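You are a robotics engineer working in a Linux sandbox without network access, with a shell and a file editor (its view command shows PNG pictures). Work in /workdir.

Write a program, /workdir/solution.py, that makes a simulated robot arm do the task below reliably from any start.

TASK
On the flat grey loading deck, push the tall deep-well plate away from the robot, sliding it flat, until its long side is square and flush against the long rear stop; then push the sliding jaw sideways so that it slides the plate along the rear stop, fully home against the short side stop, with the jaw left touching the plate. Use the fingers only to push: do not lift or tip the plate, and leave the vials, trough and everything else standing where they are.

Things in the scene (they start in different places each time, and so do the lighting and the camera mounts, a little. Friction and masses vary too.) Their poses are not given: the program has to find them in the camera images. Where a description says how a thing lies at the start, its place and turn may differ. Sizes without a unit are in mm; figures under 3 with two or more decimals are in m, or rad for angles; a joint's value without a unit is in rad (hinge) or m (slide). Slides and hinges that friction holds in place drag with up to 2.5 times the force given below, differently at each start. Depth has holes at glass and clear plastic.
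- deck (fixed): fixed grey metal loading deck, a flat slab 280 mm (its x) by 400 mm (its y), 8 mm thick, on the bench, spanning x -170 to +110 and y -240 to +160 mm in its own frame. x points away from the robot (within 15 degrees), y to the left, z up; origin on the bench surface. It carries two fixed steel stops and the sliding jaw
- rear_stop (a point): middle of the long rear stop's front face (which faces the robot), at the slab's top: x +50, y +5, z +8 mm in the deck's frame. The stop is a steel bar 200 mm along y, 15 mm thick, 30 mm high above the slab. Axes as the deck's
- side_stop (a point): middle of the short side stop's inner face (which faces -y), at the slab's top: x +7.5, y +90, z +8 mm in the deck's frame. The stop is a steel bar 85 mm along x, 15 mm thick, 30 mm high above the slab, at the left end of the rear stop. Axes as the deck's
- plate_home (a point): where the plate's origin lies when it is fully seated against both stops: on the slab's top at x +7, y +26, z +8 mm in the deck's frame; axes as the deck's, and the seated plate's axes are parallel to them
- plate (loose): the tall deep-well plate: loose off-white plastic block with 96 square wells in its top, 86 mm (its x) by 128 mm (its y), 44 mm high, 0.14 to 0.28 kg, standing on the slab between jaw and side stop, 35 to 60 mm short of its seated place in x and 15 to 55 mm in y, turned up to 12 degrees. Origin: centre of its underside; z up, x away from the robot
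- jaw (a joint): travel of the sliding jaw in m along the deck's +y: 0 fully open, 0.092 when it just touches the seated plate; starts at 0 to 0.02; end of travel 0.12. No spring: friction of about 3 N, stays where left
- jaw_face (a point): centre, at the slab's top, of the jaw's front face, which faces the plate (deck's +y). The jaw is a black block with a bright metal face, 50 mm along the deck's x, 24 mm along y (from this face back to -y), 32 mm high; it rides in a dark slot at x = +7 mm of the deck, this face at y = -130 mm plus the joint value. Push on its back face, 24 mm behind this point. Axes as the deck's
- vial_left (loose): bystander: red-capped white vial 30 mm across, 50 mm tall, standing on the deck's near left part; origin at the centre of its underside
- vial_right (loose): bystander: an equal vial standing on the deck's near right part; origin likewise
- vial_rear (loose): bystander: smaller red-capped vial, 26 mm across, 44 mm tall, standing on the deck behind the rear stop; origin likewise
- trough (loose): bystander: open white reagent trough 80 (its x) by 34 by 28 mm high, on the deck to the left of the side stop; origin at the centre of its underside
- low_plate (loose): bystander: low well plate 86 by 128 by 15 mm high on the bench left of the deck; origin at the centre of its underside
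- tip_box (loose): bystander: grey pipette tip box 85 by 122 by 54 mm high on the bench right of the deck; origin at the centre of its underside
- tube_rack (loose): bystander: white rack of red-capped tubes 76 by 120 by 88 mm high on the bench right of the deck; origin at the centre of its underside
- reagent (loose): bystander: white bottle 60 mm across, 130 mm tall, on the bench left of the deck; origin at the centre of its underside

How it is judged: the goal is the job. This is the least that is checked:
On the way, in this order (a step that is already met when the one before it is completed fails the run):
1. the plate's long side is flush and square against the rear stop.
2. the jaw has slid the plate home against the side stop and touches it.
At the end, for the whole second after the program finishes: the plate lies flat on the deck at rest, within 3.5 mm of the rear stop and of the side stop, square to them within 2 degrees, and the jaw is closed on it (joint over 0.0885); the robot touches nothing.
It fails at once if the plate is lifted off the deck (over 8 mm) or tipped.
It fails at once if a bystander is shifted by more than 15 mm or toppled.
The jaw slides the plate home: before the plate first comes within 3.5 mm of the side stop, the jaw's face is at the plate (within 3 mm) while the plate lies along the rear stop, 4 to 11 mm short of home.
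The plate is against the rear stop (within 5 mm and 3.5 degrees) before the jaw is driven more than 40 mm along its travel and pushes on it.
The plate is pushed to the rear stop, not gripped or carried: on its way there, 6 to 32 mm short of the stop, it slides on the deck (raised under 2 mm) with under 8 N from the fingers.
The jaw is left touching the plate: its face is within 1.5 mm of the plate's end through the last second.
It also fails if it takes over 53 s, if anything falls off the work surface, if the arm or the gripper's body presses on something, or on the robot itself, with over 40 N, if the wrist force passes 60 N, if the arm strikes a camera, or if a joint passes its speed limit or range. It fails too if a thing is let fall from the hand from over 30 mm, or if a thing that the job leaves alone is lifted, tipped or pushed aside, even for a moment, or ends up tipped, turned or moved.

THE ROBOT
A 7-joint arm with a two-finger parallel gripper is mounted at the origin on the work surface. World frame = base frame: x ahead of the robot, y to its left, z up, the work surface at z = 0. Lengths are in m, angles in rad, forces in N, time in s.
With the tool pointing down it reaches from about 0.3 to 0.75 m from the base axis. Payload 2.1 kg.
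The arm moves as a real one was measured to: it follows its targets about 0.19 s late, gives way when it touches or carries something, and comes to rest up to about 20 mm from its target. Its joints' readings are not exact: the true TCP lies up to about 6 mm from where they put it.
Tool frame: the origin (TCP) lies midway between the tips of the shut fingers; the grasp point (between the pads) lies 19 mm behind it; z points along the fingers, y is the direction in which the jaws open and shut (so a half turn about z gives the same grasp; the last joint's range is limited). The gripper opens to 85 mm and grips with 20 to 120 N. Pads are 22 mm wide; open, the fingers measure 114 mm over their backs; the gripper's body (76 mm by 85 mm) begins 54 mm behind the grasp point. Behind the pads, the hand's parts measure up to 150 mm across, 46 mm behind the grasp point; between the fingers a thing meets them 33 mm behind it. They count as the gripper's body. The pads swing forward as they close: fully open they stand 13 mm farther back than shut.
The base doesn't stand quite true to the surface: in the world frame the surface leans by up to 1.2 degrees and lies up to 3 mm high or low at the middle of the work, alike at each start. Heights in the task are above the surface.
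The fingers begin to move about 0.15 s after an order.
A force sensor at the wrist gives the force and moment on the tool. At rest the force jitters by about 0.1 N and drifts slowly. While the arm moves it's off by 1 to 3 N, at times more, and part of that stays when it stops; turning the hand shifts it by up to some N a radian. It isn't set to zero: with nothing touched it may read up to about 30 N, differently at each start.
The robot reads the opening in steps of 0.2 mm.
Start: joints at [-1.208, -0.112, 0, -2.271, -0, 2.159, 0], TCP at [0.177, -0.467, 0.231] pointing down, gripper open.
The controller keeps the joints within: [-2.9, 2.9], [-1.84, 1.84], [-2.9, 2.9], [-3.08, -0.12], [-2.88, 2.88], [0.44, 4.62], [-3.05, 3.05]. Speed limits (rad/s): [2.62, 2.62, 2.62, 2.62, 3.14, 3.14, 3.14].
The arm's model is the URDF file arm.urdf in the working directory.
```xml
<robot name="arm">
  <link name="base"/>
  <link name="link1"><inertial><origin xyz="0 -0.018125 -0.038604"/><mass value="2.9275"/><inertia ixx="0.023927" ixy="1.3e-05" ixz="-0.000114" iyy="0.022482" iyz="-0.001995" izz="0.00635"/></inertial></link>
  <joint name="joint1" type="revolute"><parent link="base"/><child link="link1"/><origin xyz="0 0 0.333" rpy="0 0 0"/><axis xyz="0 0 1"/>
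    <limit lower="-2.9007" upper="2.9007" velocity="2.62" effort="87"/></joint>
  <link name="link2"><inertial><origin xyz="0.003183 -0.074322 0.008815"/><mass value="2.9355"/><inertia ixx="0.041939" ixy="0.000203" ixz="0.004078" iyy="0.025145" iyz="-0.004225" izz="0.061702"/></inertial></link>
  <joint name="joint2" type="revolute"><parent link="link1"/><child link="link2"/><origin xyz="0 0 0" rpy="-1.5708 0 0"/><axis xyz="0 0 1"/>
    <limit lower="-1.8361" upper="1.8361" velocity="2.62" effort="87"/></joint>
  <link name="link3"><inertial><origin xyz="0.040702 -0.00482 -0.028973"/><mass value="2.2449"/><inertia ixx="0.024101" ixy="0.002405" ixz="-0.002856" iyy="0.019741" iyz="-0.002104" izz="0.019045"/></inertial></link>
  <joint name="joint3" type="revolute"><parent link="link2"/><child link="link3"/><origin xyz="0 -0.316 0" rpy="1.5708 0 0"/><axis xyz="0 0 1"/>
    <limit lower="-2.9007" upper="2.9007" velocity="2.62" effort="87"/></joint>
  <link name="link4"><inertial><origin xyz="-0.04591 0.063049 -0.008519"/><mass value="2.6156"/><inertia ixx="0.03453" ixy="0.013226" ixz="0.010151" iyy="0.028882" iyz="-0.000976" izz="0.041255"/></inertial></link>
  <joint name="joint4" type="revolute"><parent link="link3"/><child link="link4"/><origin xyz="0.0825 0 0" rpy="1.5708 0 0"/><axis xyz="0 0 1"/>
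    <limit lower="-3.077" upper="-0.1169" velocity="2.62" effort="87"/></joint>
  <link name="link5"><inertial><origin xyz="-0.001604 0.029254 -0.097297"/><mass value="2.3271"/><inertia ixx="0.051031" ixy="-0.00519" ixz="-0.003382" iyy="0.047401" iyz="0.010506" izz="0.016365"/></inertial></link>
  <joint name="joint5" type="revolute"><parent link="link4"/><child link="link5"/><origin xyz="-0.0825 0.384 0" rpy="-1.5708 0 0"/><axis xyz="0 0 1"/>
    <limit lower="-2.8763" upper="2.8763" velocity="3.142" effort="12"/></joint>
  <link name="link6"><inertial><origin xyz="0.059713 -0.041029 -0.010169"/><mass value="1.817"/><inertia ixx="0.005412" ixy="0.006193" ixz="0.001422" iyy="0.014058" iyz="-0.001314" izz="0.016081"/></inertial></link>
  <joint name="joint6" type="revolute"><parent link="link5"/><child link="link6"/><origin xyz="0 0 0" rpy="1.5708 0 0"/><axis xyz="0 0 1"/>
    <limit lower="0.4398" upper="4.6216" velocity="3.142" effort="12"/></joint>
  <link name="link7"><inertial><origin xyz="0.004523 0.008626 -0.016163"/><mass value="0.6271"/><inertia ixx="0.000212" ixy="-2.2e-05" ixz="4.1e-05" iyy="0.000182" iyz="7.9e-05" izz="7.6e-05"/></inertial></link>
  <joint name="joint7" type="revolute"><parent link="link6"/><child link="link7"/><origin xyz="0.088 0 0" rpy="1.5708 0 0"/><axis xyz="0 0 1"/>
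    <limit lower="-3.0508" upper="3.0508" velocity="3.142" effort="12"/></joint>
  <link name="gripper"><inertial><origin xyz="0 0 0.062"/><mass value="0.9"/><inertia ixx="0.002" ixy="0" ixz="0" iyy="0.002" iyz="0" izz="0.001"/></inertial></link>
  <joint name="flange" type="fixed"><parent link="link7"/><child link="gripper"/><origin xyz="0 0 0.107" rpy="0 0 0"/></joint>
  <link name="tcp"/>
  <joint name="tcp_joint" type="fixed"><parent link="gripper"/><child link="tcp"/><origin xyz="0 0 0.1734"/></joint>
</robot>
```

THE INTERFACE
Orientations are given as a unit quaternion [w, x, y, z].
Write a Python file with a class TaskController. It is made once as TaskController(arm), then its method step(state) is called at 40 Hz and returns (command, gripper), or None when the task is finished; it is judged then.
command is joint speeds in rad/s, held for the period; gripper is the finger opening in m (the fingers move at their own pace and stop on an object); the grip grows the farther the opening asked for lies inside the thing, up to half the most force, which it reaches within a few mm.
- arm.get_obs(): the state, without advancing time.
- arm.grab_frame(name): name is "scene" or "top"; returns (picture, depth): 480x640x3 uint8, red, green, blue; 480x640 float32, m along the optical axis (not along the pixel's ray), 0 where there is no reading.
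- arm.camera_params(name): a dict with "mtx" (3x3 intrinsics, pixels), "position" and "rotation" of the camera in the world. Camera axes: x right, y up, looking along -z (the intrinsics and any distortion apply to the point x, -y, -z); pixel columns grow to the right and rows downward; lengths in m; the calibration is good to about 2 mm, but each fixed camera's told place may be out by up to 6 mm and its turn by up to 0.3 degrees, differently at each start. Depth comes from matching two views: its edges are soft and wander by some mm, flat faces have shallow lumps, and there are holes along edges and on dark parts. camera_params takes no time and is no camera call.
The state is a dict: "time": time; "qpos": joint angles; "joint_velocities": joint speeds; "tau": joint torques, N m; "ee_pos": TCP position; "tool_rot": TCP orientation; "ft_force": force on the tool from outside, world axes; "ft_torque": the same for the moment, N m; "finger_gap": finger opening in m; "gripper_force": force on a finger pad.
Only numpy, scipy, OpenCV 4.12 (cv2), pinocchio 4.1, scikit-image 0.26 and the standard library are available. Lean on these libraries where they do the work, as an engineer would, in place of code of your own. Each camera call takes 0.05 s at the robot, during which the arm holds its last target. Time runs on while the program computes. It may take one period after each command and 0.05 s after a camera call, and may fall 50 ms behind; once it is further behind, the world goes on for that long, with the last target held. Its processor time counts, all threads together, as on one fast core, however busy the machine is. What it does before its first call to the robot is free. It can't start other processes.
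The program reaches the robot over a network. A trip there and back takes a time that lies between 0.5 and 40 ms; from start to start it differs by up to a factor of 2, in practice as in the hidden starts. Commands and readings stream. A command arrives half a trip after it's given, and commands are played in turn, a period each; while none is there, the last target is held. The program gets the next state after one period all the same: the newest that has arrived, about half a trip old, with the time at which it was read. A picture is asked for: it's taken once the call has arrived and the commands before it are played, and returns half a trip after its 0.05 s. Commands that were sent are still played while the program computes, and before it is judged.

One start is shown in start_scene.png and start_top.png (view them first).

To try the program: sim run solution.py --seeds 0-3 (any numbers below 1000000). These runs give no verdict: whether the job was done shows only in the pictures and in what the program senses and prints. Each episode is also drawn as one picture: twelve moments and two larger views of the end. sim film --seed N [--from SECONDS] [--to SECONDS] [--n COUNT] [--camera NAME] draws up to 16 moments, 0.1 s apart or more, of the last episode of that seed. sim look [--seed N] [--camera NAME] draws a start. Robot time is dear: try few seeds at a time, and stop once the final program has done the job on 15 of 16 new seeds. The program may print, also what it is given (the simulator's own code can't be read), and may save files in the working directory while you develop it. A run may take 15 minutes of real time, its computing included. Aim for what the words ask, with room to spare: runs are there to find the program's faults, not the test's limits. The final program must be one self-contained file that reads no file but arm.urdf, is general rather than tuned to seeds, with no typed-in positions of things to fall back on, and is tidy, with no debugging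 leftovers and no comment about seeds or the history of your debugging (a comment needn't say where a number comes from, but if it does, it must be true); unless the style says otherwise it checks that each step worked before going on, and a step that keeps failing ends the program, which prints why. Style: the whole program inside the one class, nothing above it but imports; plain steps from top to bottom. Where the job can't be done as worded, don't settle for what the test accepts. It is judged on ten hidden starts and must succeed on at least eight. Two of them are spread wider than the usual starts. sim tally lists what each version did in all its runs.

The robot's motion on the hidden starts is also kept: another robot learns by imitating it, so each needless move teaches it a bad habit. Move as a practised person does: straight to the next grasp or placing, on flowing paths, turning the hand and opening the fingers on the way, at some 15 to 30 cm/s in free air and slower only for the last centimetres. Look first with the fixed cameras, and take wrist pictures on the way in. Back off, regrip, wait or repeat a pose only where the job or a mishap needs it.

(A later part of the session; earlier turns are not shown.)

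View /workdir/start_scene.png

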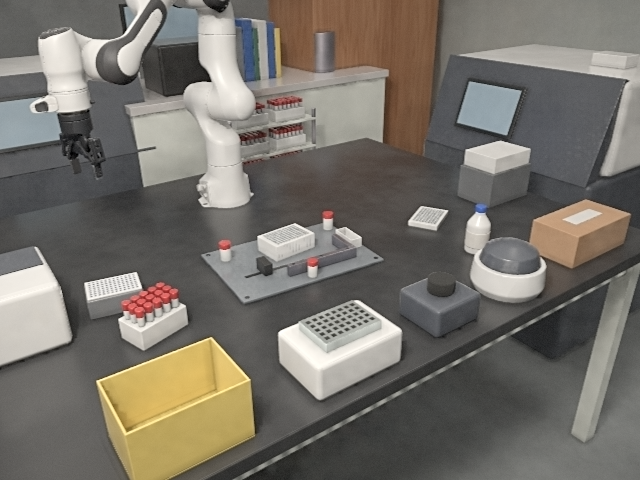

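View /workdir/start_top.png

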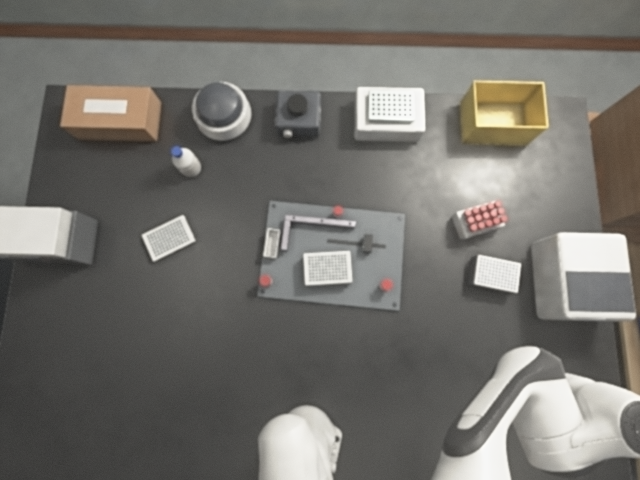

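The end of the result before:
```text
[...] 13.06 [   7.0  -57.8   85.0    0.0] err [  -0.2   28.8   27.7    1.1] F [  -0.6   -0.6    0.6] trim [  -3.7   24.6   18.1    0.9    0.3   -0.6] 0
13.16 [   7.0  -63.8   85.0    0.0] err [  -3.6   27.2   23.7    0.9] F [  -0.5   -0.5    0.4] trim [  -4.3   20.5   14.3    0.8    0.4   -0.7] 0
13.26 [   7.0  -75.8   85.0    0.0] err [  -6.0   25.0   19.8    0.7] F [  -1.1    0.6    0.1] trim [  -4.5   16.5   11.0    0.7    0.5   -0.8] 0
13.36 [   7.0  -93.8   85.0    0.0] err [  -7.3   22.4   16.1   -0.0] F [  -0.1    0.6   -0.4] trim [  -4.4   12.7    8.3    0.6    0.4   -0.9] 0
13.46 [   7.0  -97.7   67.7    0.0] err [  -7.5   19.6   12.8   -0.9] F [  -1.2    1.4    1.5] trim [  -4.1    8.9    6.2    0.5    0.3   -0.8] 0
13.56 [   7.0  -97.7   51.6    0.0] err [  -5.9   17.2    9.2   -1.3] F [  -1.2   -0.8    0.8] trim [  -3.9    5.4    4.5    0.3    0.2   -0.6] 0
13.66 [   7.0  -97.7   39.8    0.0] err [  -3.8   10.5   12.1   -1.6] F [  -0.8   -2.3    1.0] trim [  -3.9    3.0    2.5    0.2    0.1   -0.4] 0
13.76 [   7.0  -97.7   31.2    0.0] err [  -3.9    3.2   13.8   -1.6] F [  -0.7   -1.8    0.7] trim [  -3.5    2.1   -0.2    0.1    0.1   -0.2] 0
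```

```bash
cd /workdir; cat > ident.py <<'E'
import pickle,sys,numpy as np,pinocchio as pin
from scipy.signal import savgol_filter as sg
np.set_printoptions(precision=2,suppress=True,linewidth=220)
L=pickle.load(open(sys.argv[1],'rb'))['log']
m=pin.buildModelFromUrdf('arm.urdf'); d=m.createData(); fid=m.getFrameId('tcp')
t=np.array([l['st']['time'] for l in L]); q=np.array([l['st']['qpos'] for l in L]); v=np.array([l['st']['joint_velocities'] for l in L]); T=np.array([l['target'] for l in L]); tau=np.array([l['st']['tau'] for l in L])
F=np.array([l['st']['ft_force'] for l in L]); F-=F[0]
print(np.unique(np.round(np.diff(t),3),return_counts=True))
for i in range(0,150,3): print('%.3f'%t[i],(T[i]-q[i])*1000,v[i],tau[i]-pin.computeGeneralizedGravity(m,d,q[i]))
E
python ident.py data/run_5720268827.pkl
python - <<'E'
import pickle,cv2,numpy as np
fr=pickle.load(open('/workdir/data/run_5720268827.pkl','rb'))['fr']
cv2.imwrite('/workdir/v.png',np.hstack([cv2.resize(f[1][0][150:310,240:420,::-1],None,fx=3.5,fy=3.5,interpolation=cv2.INTER_CUBIC) for f in fr[1:4]]))
E
```

View /workdir/v.png

```text
(array([0.03, 0.09, 0.1 ]), array([854,   2,   1]))
0.217 [  1.97  -8.62   0.   -11.88   0.01  10.8    0.2 ] [ 0.  0.  0.  0. -0.  0. -0.] [-0.37 -0.89 -0.41  0.74 -0.    0.21 -0.05]
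0.292 [  8.01 -18.81  -0.01 -24.38   0.01  14.01   0.94] [-0. -0. -0.  0.  0.  0. -0.] [-0.38 -0.89 -0.4   0.73 -0.01  0.21 -0.06]
0.367 [ 14.1  -28.92  -0.02 -36.8   -0.02  17.12   1.77] [ 0. -0. -0. -0. -0.  0. -0.] [ 0.38 -1.51  0.15 -0.1  -0.    0.45 -0.14]
0.442 [ 24.81 -47.78  -0.06 -58.91  -0.07  21.9    3.6 ] [ 0.03 -0.   -0.   -0.02  0.    0.   -0.  ] [ 0.72 -2.07  0.42 -0.44  0.03  0.48 -0.11]
0.517 [ 39.71 -75.83  -0.05 -89.53  -0.22  27.95   7.05] [ 0.07 -0.01 -0.   -0.05  0.    0.    0.  ] [ 0.89 -2.91  0.54 -0.49  0.03  0.58 -0.09]
0.592 [  57.33 -108.74   -0.03 -123.34   -0.4    34.43   12.62] [ 0.12 -0.07 -0.   -0.14 -0.    0.01  0.  ] [ 1.46 -3.76  0.97 -0.7   0.08  0.69 -0.08]
0.667 [  76.96 -143.48   -0.04 -156.67   -0.75   39.1    21.4 ] [ 0.2  -0.17 -0.   -0.26 -0.    0.04  0.  ] [ 1.73 -4.32  1.19 -0.75  0.12  0.66  0.04]
0.742 [  94.86 -173.27   -0.06 -182.2    -1.36   40.23   33.66] [ 0.29 -0.29 -0.   -0.38 -0.    0.06 -0.  ] [ 1.78 -4.62  1.23 -0.69  0.2   0.65  0.25]
0.817 [ 108.78 -194.54   -0.07 -197.09   -2.19   38.88   48.97] [ 0.39 -0.41 -0.   -0.49  0.    0.06  0.03] [ 1.64 -4.64  1.07 -0.58  0.26  0.66  0.49]
0.892 [ 118.69 -206.96   -0.18 -202.5    -3.28   36.12   62.07] [ 0.47 -0.51  0.   -0.58 -0.    0.05  0.13] [ 1.29 -4.29  0.81 -0.4   0.21  0.7   0.47]
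0.967 [ 125.86 -211.38   -0.79 -200.64   -4.6    32.85   71.32] [ 0.53 -0.59  0.01 -0.62 -0.    0.03  0.21] [ 0.79 -3.7   0.33 -0.31  0.15  0.72  0.46]
1.042 [ 131.97 -209.14   -2.16 -193.65   -6.05   29.79   78.3 ] [ 0.57 -0.64  0.02 -0.63 -0.    0.02  0.26] [ 0.42 -3.07 -0.08 -0.27  0.09  0.71  0.44]
1.117 [ 137.89 -201.63   -3.79 -183.21   -7.63   27.27   84.44] [ 0.6  -0.65  0.02 -0.62  0.    0.    0.29] [ 0.22 -2.53 -0.31 -0.27  0.01  0.72  0.46]
1.192 [ 144.23 -190.1    -5.07 -170.36   -9.35   25.16   90.68] [ 0.62 -0.65  0.01 -0.6   0.   -0.    0.32] [ 0.21 -2.05 -0.42 -0.27 -0.07  0.69  0.45]
1.267 [ 151.13 -175.74   -5.83 -155.91  -11.09   23.15   97.42] [ 0.64 -0.62  0.01 -0.57  0.   -0.    0.34] [ 0.35 -1.71 -0.34 -0.23 -0.14  0.66  0.45]
1.342 [ 158.48 -159.24   -6.09 -140.48  -12.85   21.53  104.69] [ 0.67 -0.57  0.   -0.52  0.   -0.    0.37] [ 0.44 -1.5  -0.27 -0.16 -0.21  0.63  0.45]
1.417 [ 166.02 -141.24   -6.18 -124.59  -14.67   20.75  111.98] [ 0.7  -0.52  0.   -0.47 -0.   -0.    0.4 ] [ 0.59 -1.38 -0.22 -0.1  -0.3   0.63  0.45]
1.492 [ 173.19 -121.87   -6.23 -108.66  -16.53   21.23  118.88] [ 0.73 -0.46  0.   -0.42  0.   -0.    0.43] [ 0.67 -1.3  -0.15 -0.04 -0.38  0.65  0.47]
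1.567 [ 179.4  -101.39   -6.27  -92.91  -18.36   23.33  124.78] [ 0.76 -0.39  0.   -0.36 -0.   -0.    0.46] [ 0.72 -1.27 -0.13  0.   -0.47  0.67  0.44]
1.642 [184.31 -79.85  -6.31 -77.68 -20.14  27.41 129.54] [ 0.79 -0.32  0.   -0.31  0.   -0.    0.48] [ 0.73 -1.23 -0.12  0.03 -0.57  0.75  0.44]
1.717 [187.58 -57.25  -6.29 -62.82 -21.78  32.86 132.77] [ 0.82 -0.25  0.   -0.25 -0.01  0.03  0.51] [ 0.72 -1.17 -0.12 -0.01 -0.62  0.79  0.43]
1.792 [189.24 -33.96  -6.29 -48.15 -22.4   38.42 134.2 ] [ 0.84 -0.17 -0.   -0.2  -0.02  0.06  0.53] [ 0.7  -1.09 -0.15 -0.02 -0.59  0.78  0.44]
1.867 [189.24 -10.35  -6.28 -33.55 -22.24  43.92 133.72] [ 0.85 -0.09 -0.   -0.15 -0.02  0.09  0.54] [ 0.67 -1.07 -0.16 -0.04 -0.58  0.78  0.44]
1.942 [187.55  13.11  -6.27 -19.07 -21.55  49.11 131.65] [ 0.85 -0.01  0.   -0.1  -0.02  0.12  0.54] [ 0.62 -1.07 -0.18 -0.04 -0.57  0.78  0.44]
2.017 [184.43  37.81  -6.26  -4.12 -20.75  54.22 128.24] [ 0.85  0.02  0.   -0.07 -0.02  0.13  0.53] [ 0.59 -0.51 -0.18  0.   -0.58  0.79  0.42]
2.092 [180.03  65.45  -6.27  12.07 -19.77  59.68 123.56] [ 0.83  0.07 -0.   -0.03 -0.02  0.15  0.52] [ 0.54  0.03 -0.2  -0.   -0.57  0.8   0.44]
2.167 [174.44  93.31  -6.25  28.69 -18.65  64.3  117.72] [ 0.81  0.14  0.   -0.   -0.01  0.2   0.49] [ 0.49  0.41 -0.21  0.12 -0.58  0.71  0.42]
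2.242 [167.97 120.32  -6.27  48.31 -17.61  64.56 111.1 ] [ 0.79  0.21  0.   -0.   -0.    0.26  0.47] [ 0.47  0.41 -0.24  1.04 -0.57  0.7   0.42]
2.317 [160.78 145.63  -6.28  70.68 -16.53  61.5  103.85] [ 0.76  0.3   0.    0.04 -0.    0.28  0.44] [ 0.42  0.29 -0.24  1.92 -0.56  0.78  0.42]
2.392 [153.14 167.69  -6.3   91.69 -15.36  58.35  96.12] [ 0.73  0.39 -0.    0.12  0.    0.27  0.4 ] [ 0.4   0.16 -0.24  2.21 -0.54  0.83  0.41]
2.467 [145.32 186.12  -6.29 108.87 -14.02  56.53  88.26] [ 0.69  0.47  0.    0.21 -0.    0.25  0.37] [ 0.42  0.11 -0.25  2.15 -0.48  0.84  0.41]
2.542 [137.38 201.47  -6.29 121.38 -12.53  57.18  80.43] [0.65 0.55 0.   0.29 0.   0.24 0.33] [ 0.44  0.04 -0.23  1.94 -0.41  0.83  0.41]
2.617 [128.45 215.63  -6.3  127.81 -11.08  63.64  72.56] [ 0.61  0.62 -0.    0.36  0.    0.24  0.29] [ 0.48  0.03 -0.22  1.63 -0.35  0.79  0.42]
2.692 [100.3  227.78  -6.28 106.5  -10.16  96.53  58.07] [ 0.57  0.67 -0.    0.4   0.    0.25  0.26] [ 0.48  0.11 -0.22  1.27 -0.28  0.77  0.42]
2.767 [ 58.28 232.95  -6.25  67.3  -10.03 140.61  40.03] [ 0.52  0.73  0.    0.4  -0.    0.32  0.22] [-0.03  0.79 -0.51  0.07 -0.21  0.73  0.42]
2.842 [ 24.32 235.3   -6.27  37.17 -10.04 170.7   25.11] [ 0.35  0.78  0.    0.26 -0.    0.54  0.17] [-1.84  1.75 -1.65 -2.15 -0.17  0.46  0.39]
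2.917 [  5.14 228.04  -6.29  23.43 -10.08 175.    16.94] [ 0.14  0.83 -0.    0.07 -0.    0.73  0.05] [-1.71  1.41 -1.65 -1.76 -0.15  0.45  0.39]
2.992 [ -1.29 209.2   -6.27  21.24 -10.14 160.06  15.7 ] [-0.    0.87 -0.    0.    0.    0.78 -0.  ] [-0.7  -0.06 -1.05 -0.41 -0.21  0.67  0.31]
3.067 [ -2.97 180.01  -5.6   20.96 -10.06 137.3   15.29] [-0.    0.87 -0.01  0.   -0.    0.76 -0.  ] [-0.7  -1.49 -0.91  0.39 -0.24  0.74  0.27]
3.142 [ -4.6  145.59  -4.71  20.58  -9.97 111.39  14.83] [-0.    0.79 -0.01 -0.    0.    0.68  0.  ] [-0.83 -2.74 -0.9   1.28 -0.21  0.76  0.28]
3.217 [ -6.05 111.22  -3.64  19.74  -9.81  86.66  14.31] [-0.    0.68 -0.01  0.01 -0.    0.56  0.  ] [-0.91 -3.47 -0.89  1.91 -0.21  0.84  0.27]
3.292 [-7.35 80.31 -2.58 17.38 -9.51 66.39 13.69] [-0.    0.54 -0.01  0.03  0.    0.44 -0.  ] [-1.01 -3.68 -0.85  2.03 -0.18  0.85  0.27]
3.367 [-8.17 56.14 -1.78 13.52 -9.17 52.43 12.97] [-0.01  0.41 -0.01  0.04  0.    0.32 -0.  ] [-1.02 -3.48 -0.86  1.86 -0.18  0.86  0.27]
3.442 [-8.33 40.26 -1.49  9.29 -8.83 45.06 12.26] [-0.01  0.28 -0.    0.04 -0.    0.24 -0.  ] [-1.01 -2.98 -0.86  1.58 -0.16  0.87  0.25]
3.517 [-8.09 24.06 -1.39  4.7  -8.05 35.64 11.17] [-0.02  0.19 -0.    0.02  0.    0.18 -0.  ] [-1.   -2.29 -0.84  1.24 -0.14  0.81  0.23]
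3.592 [-8.84  9.46 -1.36  2.35 -7.11 23.73  8.73] [-0.01  0.12  0.    0.01  0.    0.14  0.  ] [-1.01 -1.95 -0.85  1.1  -0.14  0.77  0.22]
3.667 [-14.61   4.35  -1.33   7.96  -6.04  13.17   1.18] [-0.01  0.06 -0.   -0.   -0.    0.08  0.  ] [-1.01 -1.93 -0.86  1.14 -0.09  0.79  0.19]
3.742 [-21.39   4.93  -1.33  15.7   -4.88   6.41  -7.74] [-0.02  0.01  0.    0.   -0.    0.03  0.  ] [-1.29 -1.72 -1.05  1.34 -0.05  0.8   0.11]
3.817 [-26.79   8.09  -1.35  22.61  -3.71   2.49 -16.78] [-0.05 -0.    0.    0.03  0.    0.   -0.  ] [-1.53 -1.58 -1.19  1.47 -0.08  0.79 -0.07]
3.892 [-29.78  11.76  -1.34  27.57  -2.44  -0.94 -26.17] [-0.08 -0.    0.    0.06  0.    0.    0.  ] [-1.46 -1.24 -1.11  1.23 -0.14  0.6  -0.27]
```

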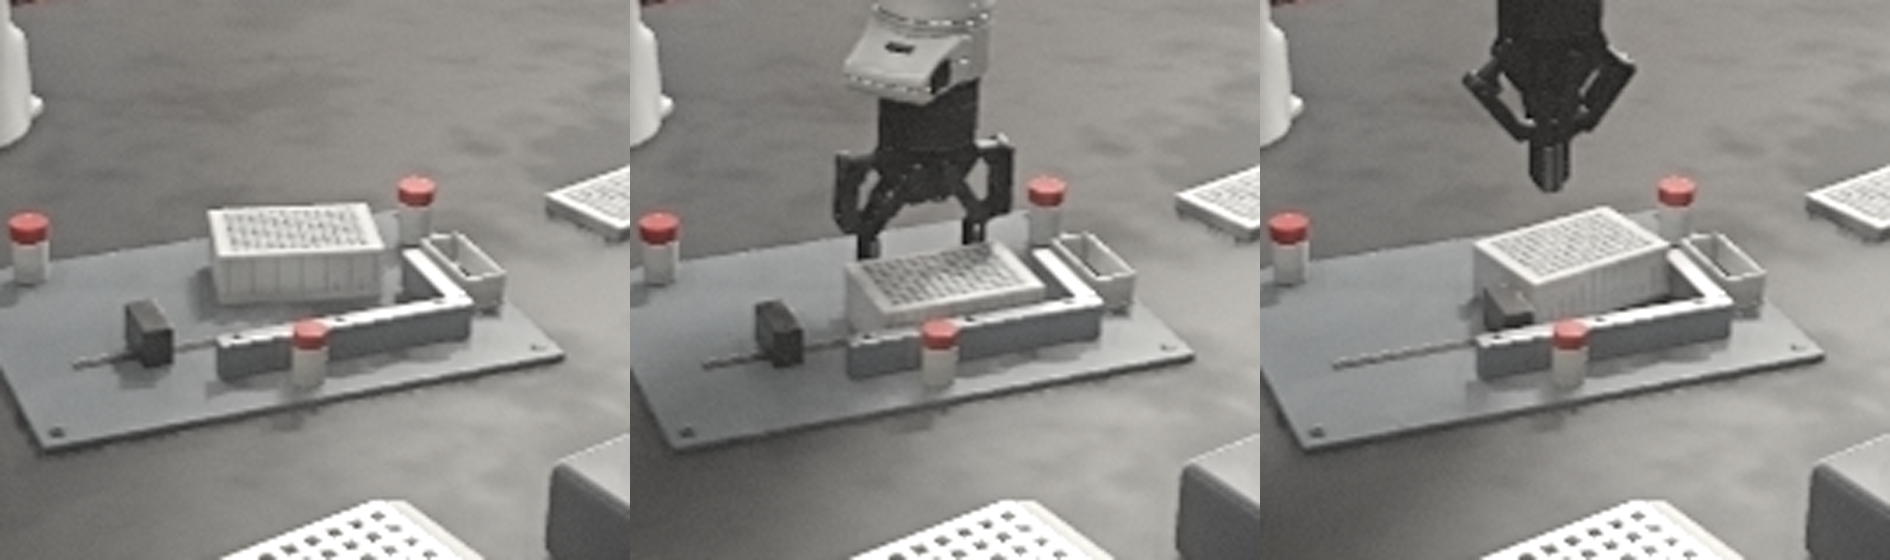

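```bash
cd /workdir; cat > ident2.py <<'E'
exec(open('ident.py').read().split('print(np.unique')[0])
from scipy.optimize import least_squares
N=len(t)
J=np.array([pin.computeFrameJacobian(m,d,x,fid,pin.LOCAL_WORLD_ALIGNED) for x in q])
Jf=np.array([pin.computeFrameJacobian(m,d,x,m.getFrameId('gripper'),pin.LOCAL_WORLD_ALIGNED) for x in q])
G=np.array([pin.computeGeneralizedGravity(m,d,x).copy() for x in q]); y=tau-G
for name,JJ in(('tcp',J),('flange',Jf)):
  for dl in (0.025,.05,.0625,.075,.0875,.1,.125):
    Td=np.column_stack([np.interp(t-dl,t,T[:,j]) for j in range(7)]); e=Td-q
    A=np.zeros((N,7,25))
    for j in range(7): A[:,j,j]=e[:,j]; A[:,j,7+j]=-v[:,j]; A[:,j,18+j]=1
    for k,(s,x) in enumerate(((slice(0,3),e),(slice(3,6),e),(slice(0,3),-v),(slice(3,6),-v))): A[:,:,14+k]=np.einsum('nij,nik,nk->nj',JJ[:,s],JJ[:,s],x)
    c,r=np.linalg.lstsq(A.reshape(-1,25),y.ravel(),rcond=None)[:2]; print(name,dl,np.sqrt(r/N/7),c)
a=np.gradient(v,t,axis=0)
I=np.array([pin.rnea(m,d,q[i],v[i],a[i]).copy() for i in range(N)])
free=np.linalg.norm(F,axis=1)<3.5
for j in range(7):
    k=free&(abs(v[:,j])>.015)
    if k.sum()>10:
        A=np.c_[np.sign(v[k,j]),v[k,j],a[k,j],np.ones(k.sum())]; c,r=np.linalg.lstsq(A,(tau-I)[k,j],rcond=None)[:2]; print(j,k.sum(),c,np.sqrt(r/k.sum()))
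E
python ident2.py data/run_5720268827.pkl
```

```text
tcp 0.025 [0.57] [ 60.18  33.79 133.45   7.82  28.47  21.47   9.1   12.26   7.81  12.25   3.01  -1.33   3.25   1.23 240.34   4.15  25.63   1.52  -0.06  -1.49  -0.16   0.89  -0.24   0.17  -0.03]
tcp 0.05 [0.45] [ 63.94  38.32 117.    10.25  26.22  23.74   9.44  11.25   8.37  11.83   3.37  -1.25   3.29   1.05 259.92   5.49  26.17   1.3   -0.2   -1.38  -0.2    0.8   -0.22   0.16  -0.03]
tcp 0.0625 [0.39] [ 64.95  40.61 108.04  11.33  25.03  24.78   9.55  10.52   8.58  11.72   3.45  -1.21   3.25   0.95 270.41   6.2   26.26   1.2   -0.26  -1.32  -0.22   0.75  -0.21   0.16  -0.03]
tcp 0.075 [0.33] [ 65.33  42.88  98.54  12.38  23.72  25.71   9.6    9.64   8.75  11.62   3.5   -1.16   3.17   0.84 281.44   7.03  26.31   1.1   -0.32  -1.26  -0.24   0.7   -0.21   0.15  -0.02]
tcp 0.0875 [0.29] [ 64.99  45.03  88.69  13.23  22.44  26.47   9.65   8.64   8.82  11.67   3.47  -1.11   3.03   0.73 292.68   7.88  26.1    1.03  -0.36  -1.21  -0.25   0.66  -0.2    0.14  -0.02]
tcp 0.1 [0.27] [ 63.93  47.04  78.36  14.01  21.03  27.03   9.65   7.53   8.83  11.76   3.38  -1.04   2.83   0.63 304.35   8.88  25.79   0.97  -0.4   -1.15  -0.27   0.61  -0.19   0.13  -0.02]
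tcp 0.125 [0.31] [ 59.96  50.26  57.5   15.08  18.29  27.34   9.69   5.14   8.55  12.54   3.02  -0.85   2.26   0.45 327.21  11.18  24.25   0.94  -0.45  -1.04  -0.29   0.52  -0.19   0.09  -0.03]
flange 0.025 [0.54] [ 44.45  22.44 130.46  15.18  36.8   19.05   9.78   9.36   6.24   6.83   4.5    2.14   2.37   1.67 295.5    6.78  33.64   2.73  -0.01  -1.56  -0.24   0.89  -0.06   0.26  -0.08]
flange 0.05 [0.4] [ 44.85  25.02 107.35  17.91  36.29  21.21  10.05   8.07   6.57   5.31   4.91   2.34   2.43   1.44 326.21   8.71  35.46   2.42  -0.15  -1.44  -0.28   0.78  -0.03   0.26  -0.07]
flange 0.0625 [0.32] [ 44.02  26.23  94.62  19.18  36.04  22.24  10.09   7.23   6.68   4.68   5.03   2.43   2.4    1.31 342.92   9.75  36.11   2.27  -0.22  -1.38  -0.3    0.72  -0.02   0.25  -0.07]
flange 0.075 [0.24] [ 42.41  27.35  81.    20.45  35.74  23.2   10.07   6.27   6.75   4.08   5.13   2.52   2.34   1.17 360.63  10.96  36.68   2.12  -0.27  -1.31  -0.32   0.66  -0.01   0.24  -0.06]
flange 0.0875 [0.17] [ 40.1   28.34  66.98  21.56  35.47  24.03  10.01   5.23   6.76   3.74   5.14   2.6    2.22   1.03 378.6   12.21  36.8    1.99  -0.32  -1.25  -0.34   0.6   -0.01   0.24  -0.06]
flange 0.1 [0.1] [ 37.05  29.15  52.32  22.66  35.15  24.69   9.91   4.12   6.73   3.52   5.12   2.68   2.06   0.89 397.2   13.68  36.7    1.87  -0.36  -1.19  -0.36   0.53   0.     0.22  -0.05]
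flange 0.125 [0.15] [ 29.56  30.18  23.54  24.51  34.54  25.33   9.7    1.95   6.51   4.15   4.89   2.84   1.57   0.67 432.61  17.05  34.82   1.73  -0.42  -1.07  -0.38   0.41   0.01   0.19  -0.06]
0 317 [ 0.7   0.56  0.12 -0.47] [0.14]
1 336 [ 0.93  0.1   0.25 -1.8 ] [0.26]
2 70 [ 0.62  1.74  0.19 -0.5 ] [0.1]
3 329 [ 0.78 -0.19  0.11  0.46] [0.2]
4 80 [0.72 0.77 0.15 0.13] [0.03]
5 275 [0.74 0.05 0.03 0.  ] [0.05]
6 258 [ 0.44 -0.01  0.04 -0.  ] [0.01]
```

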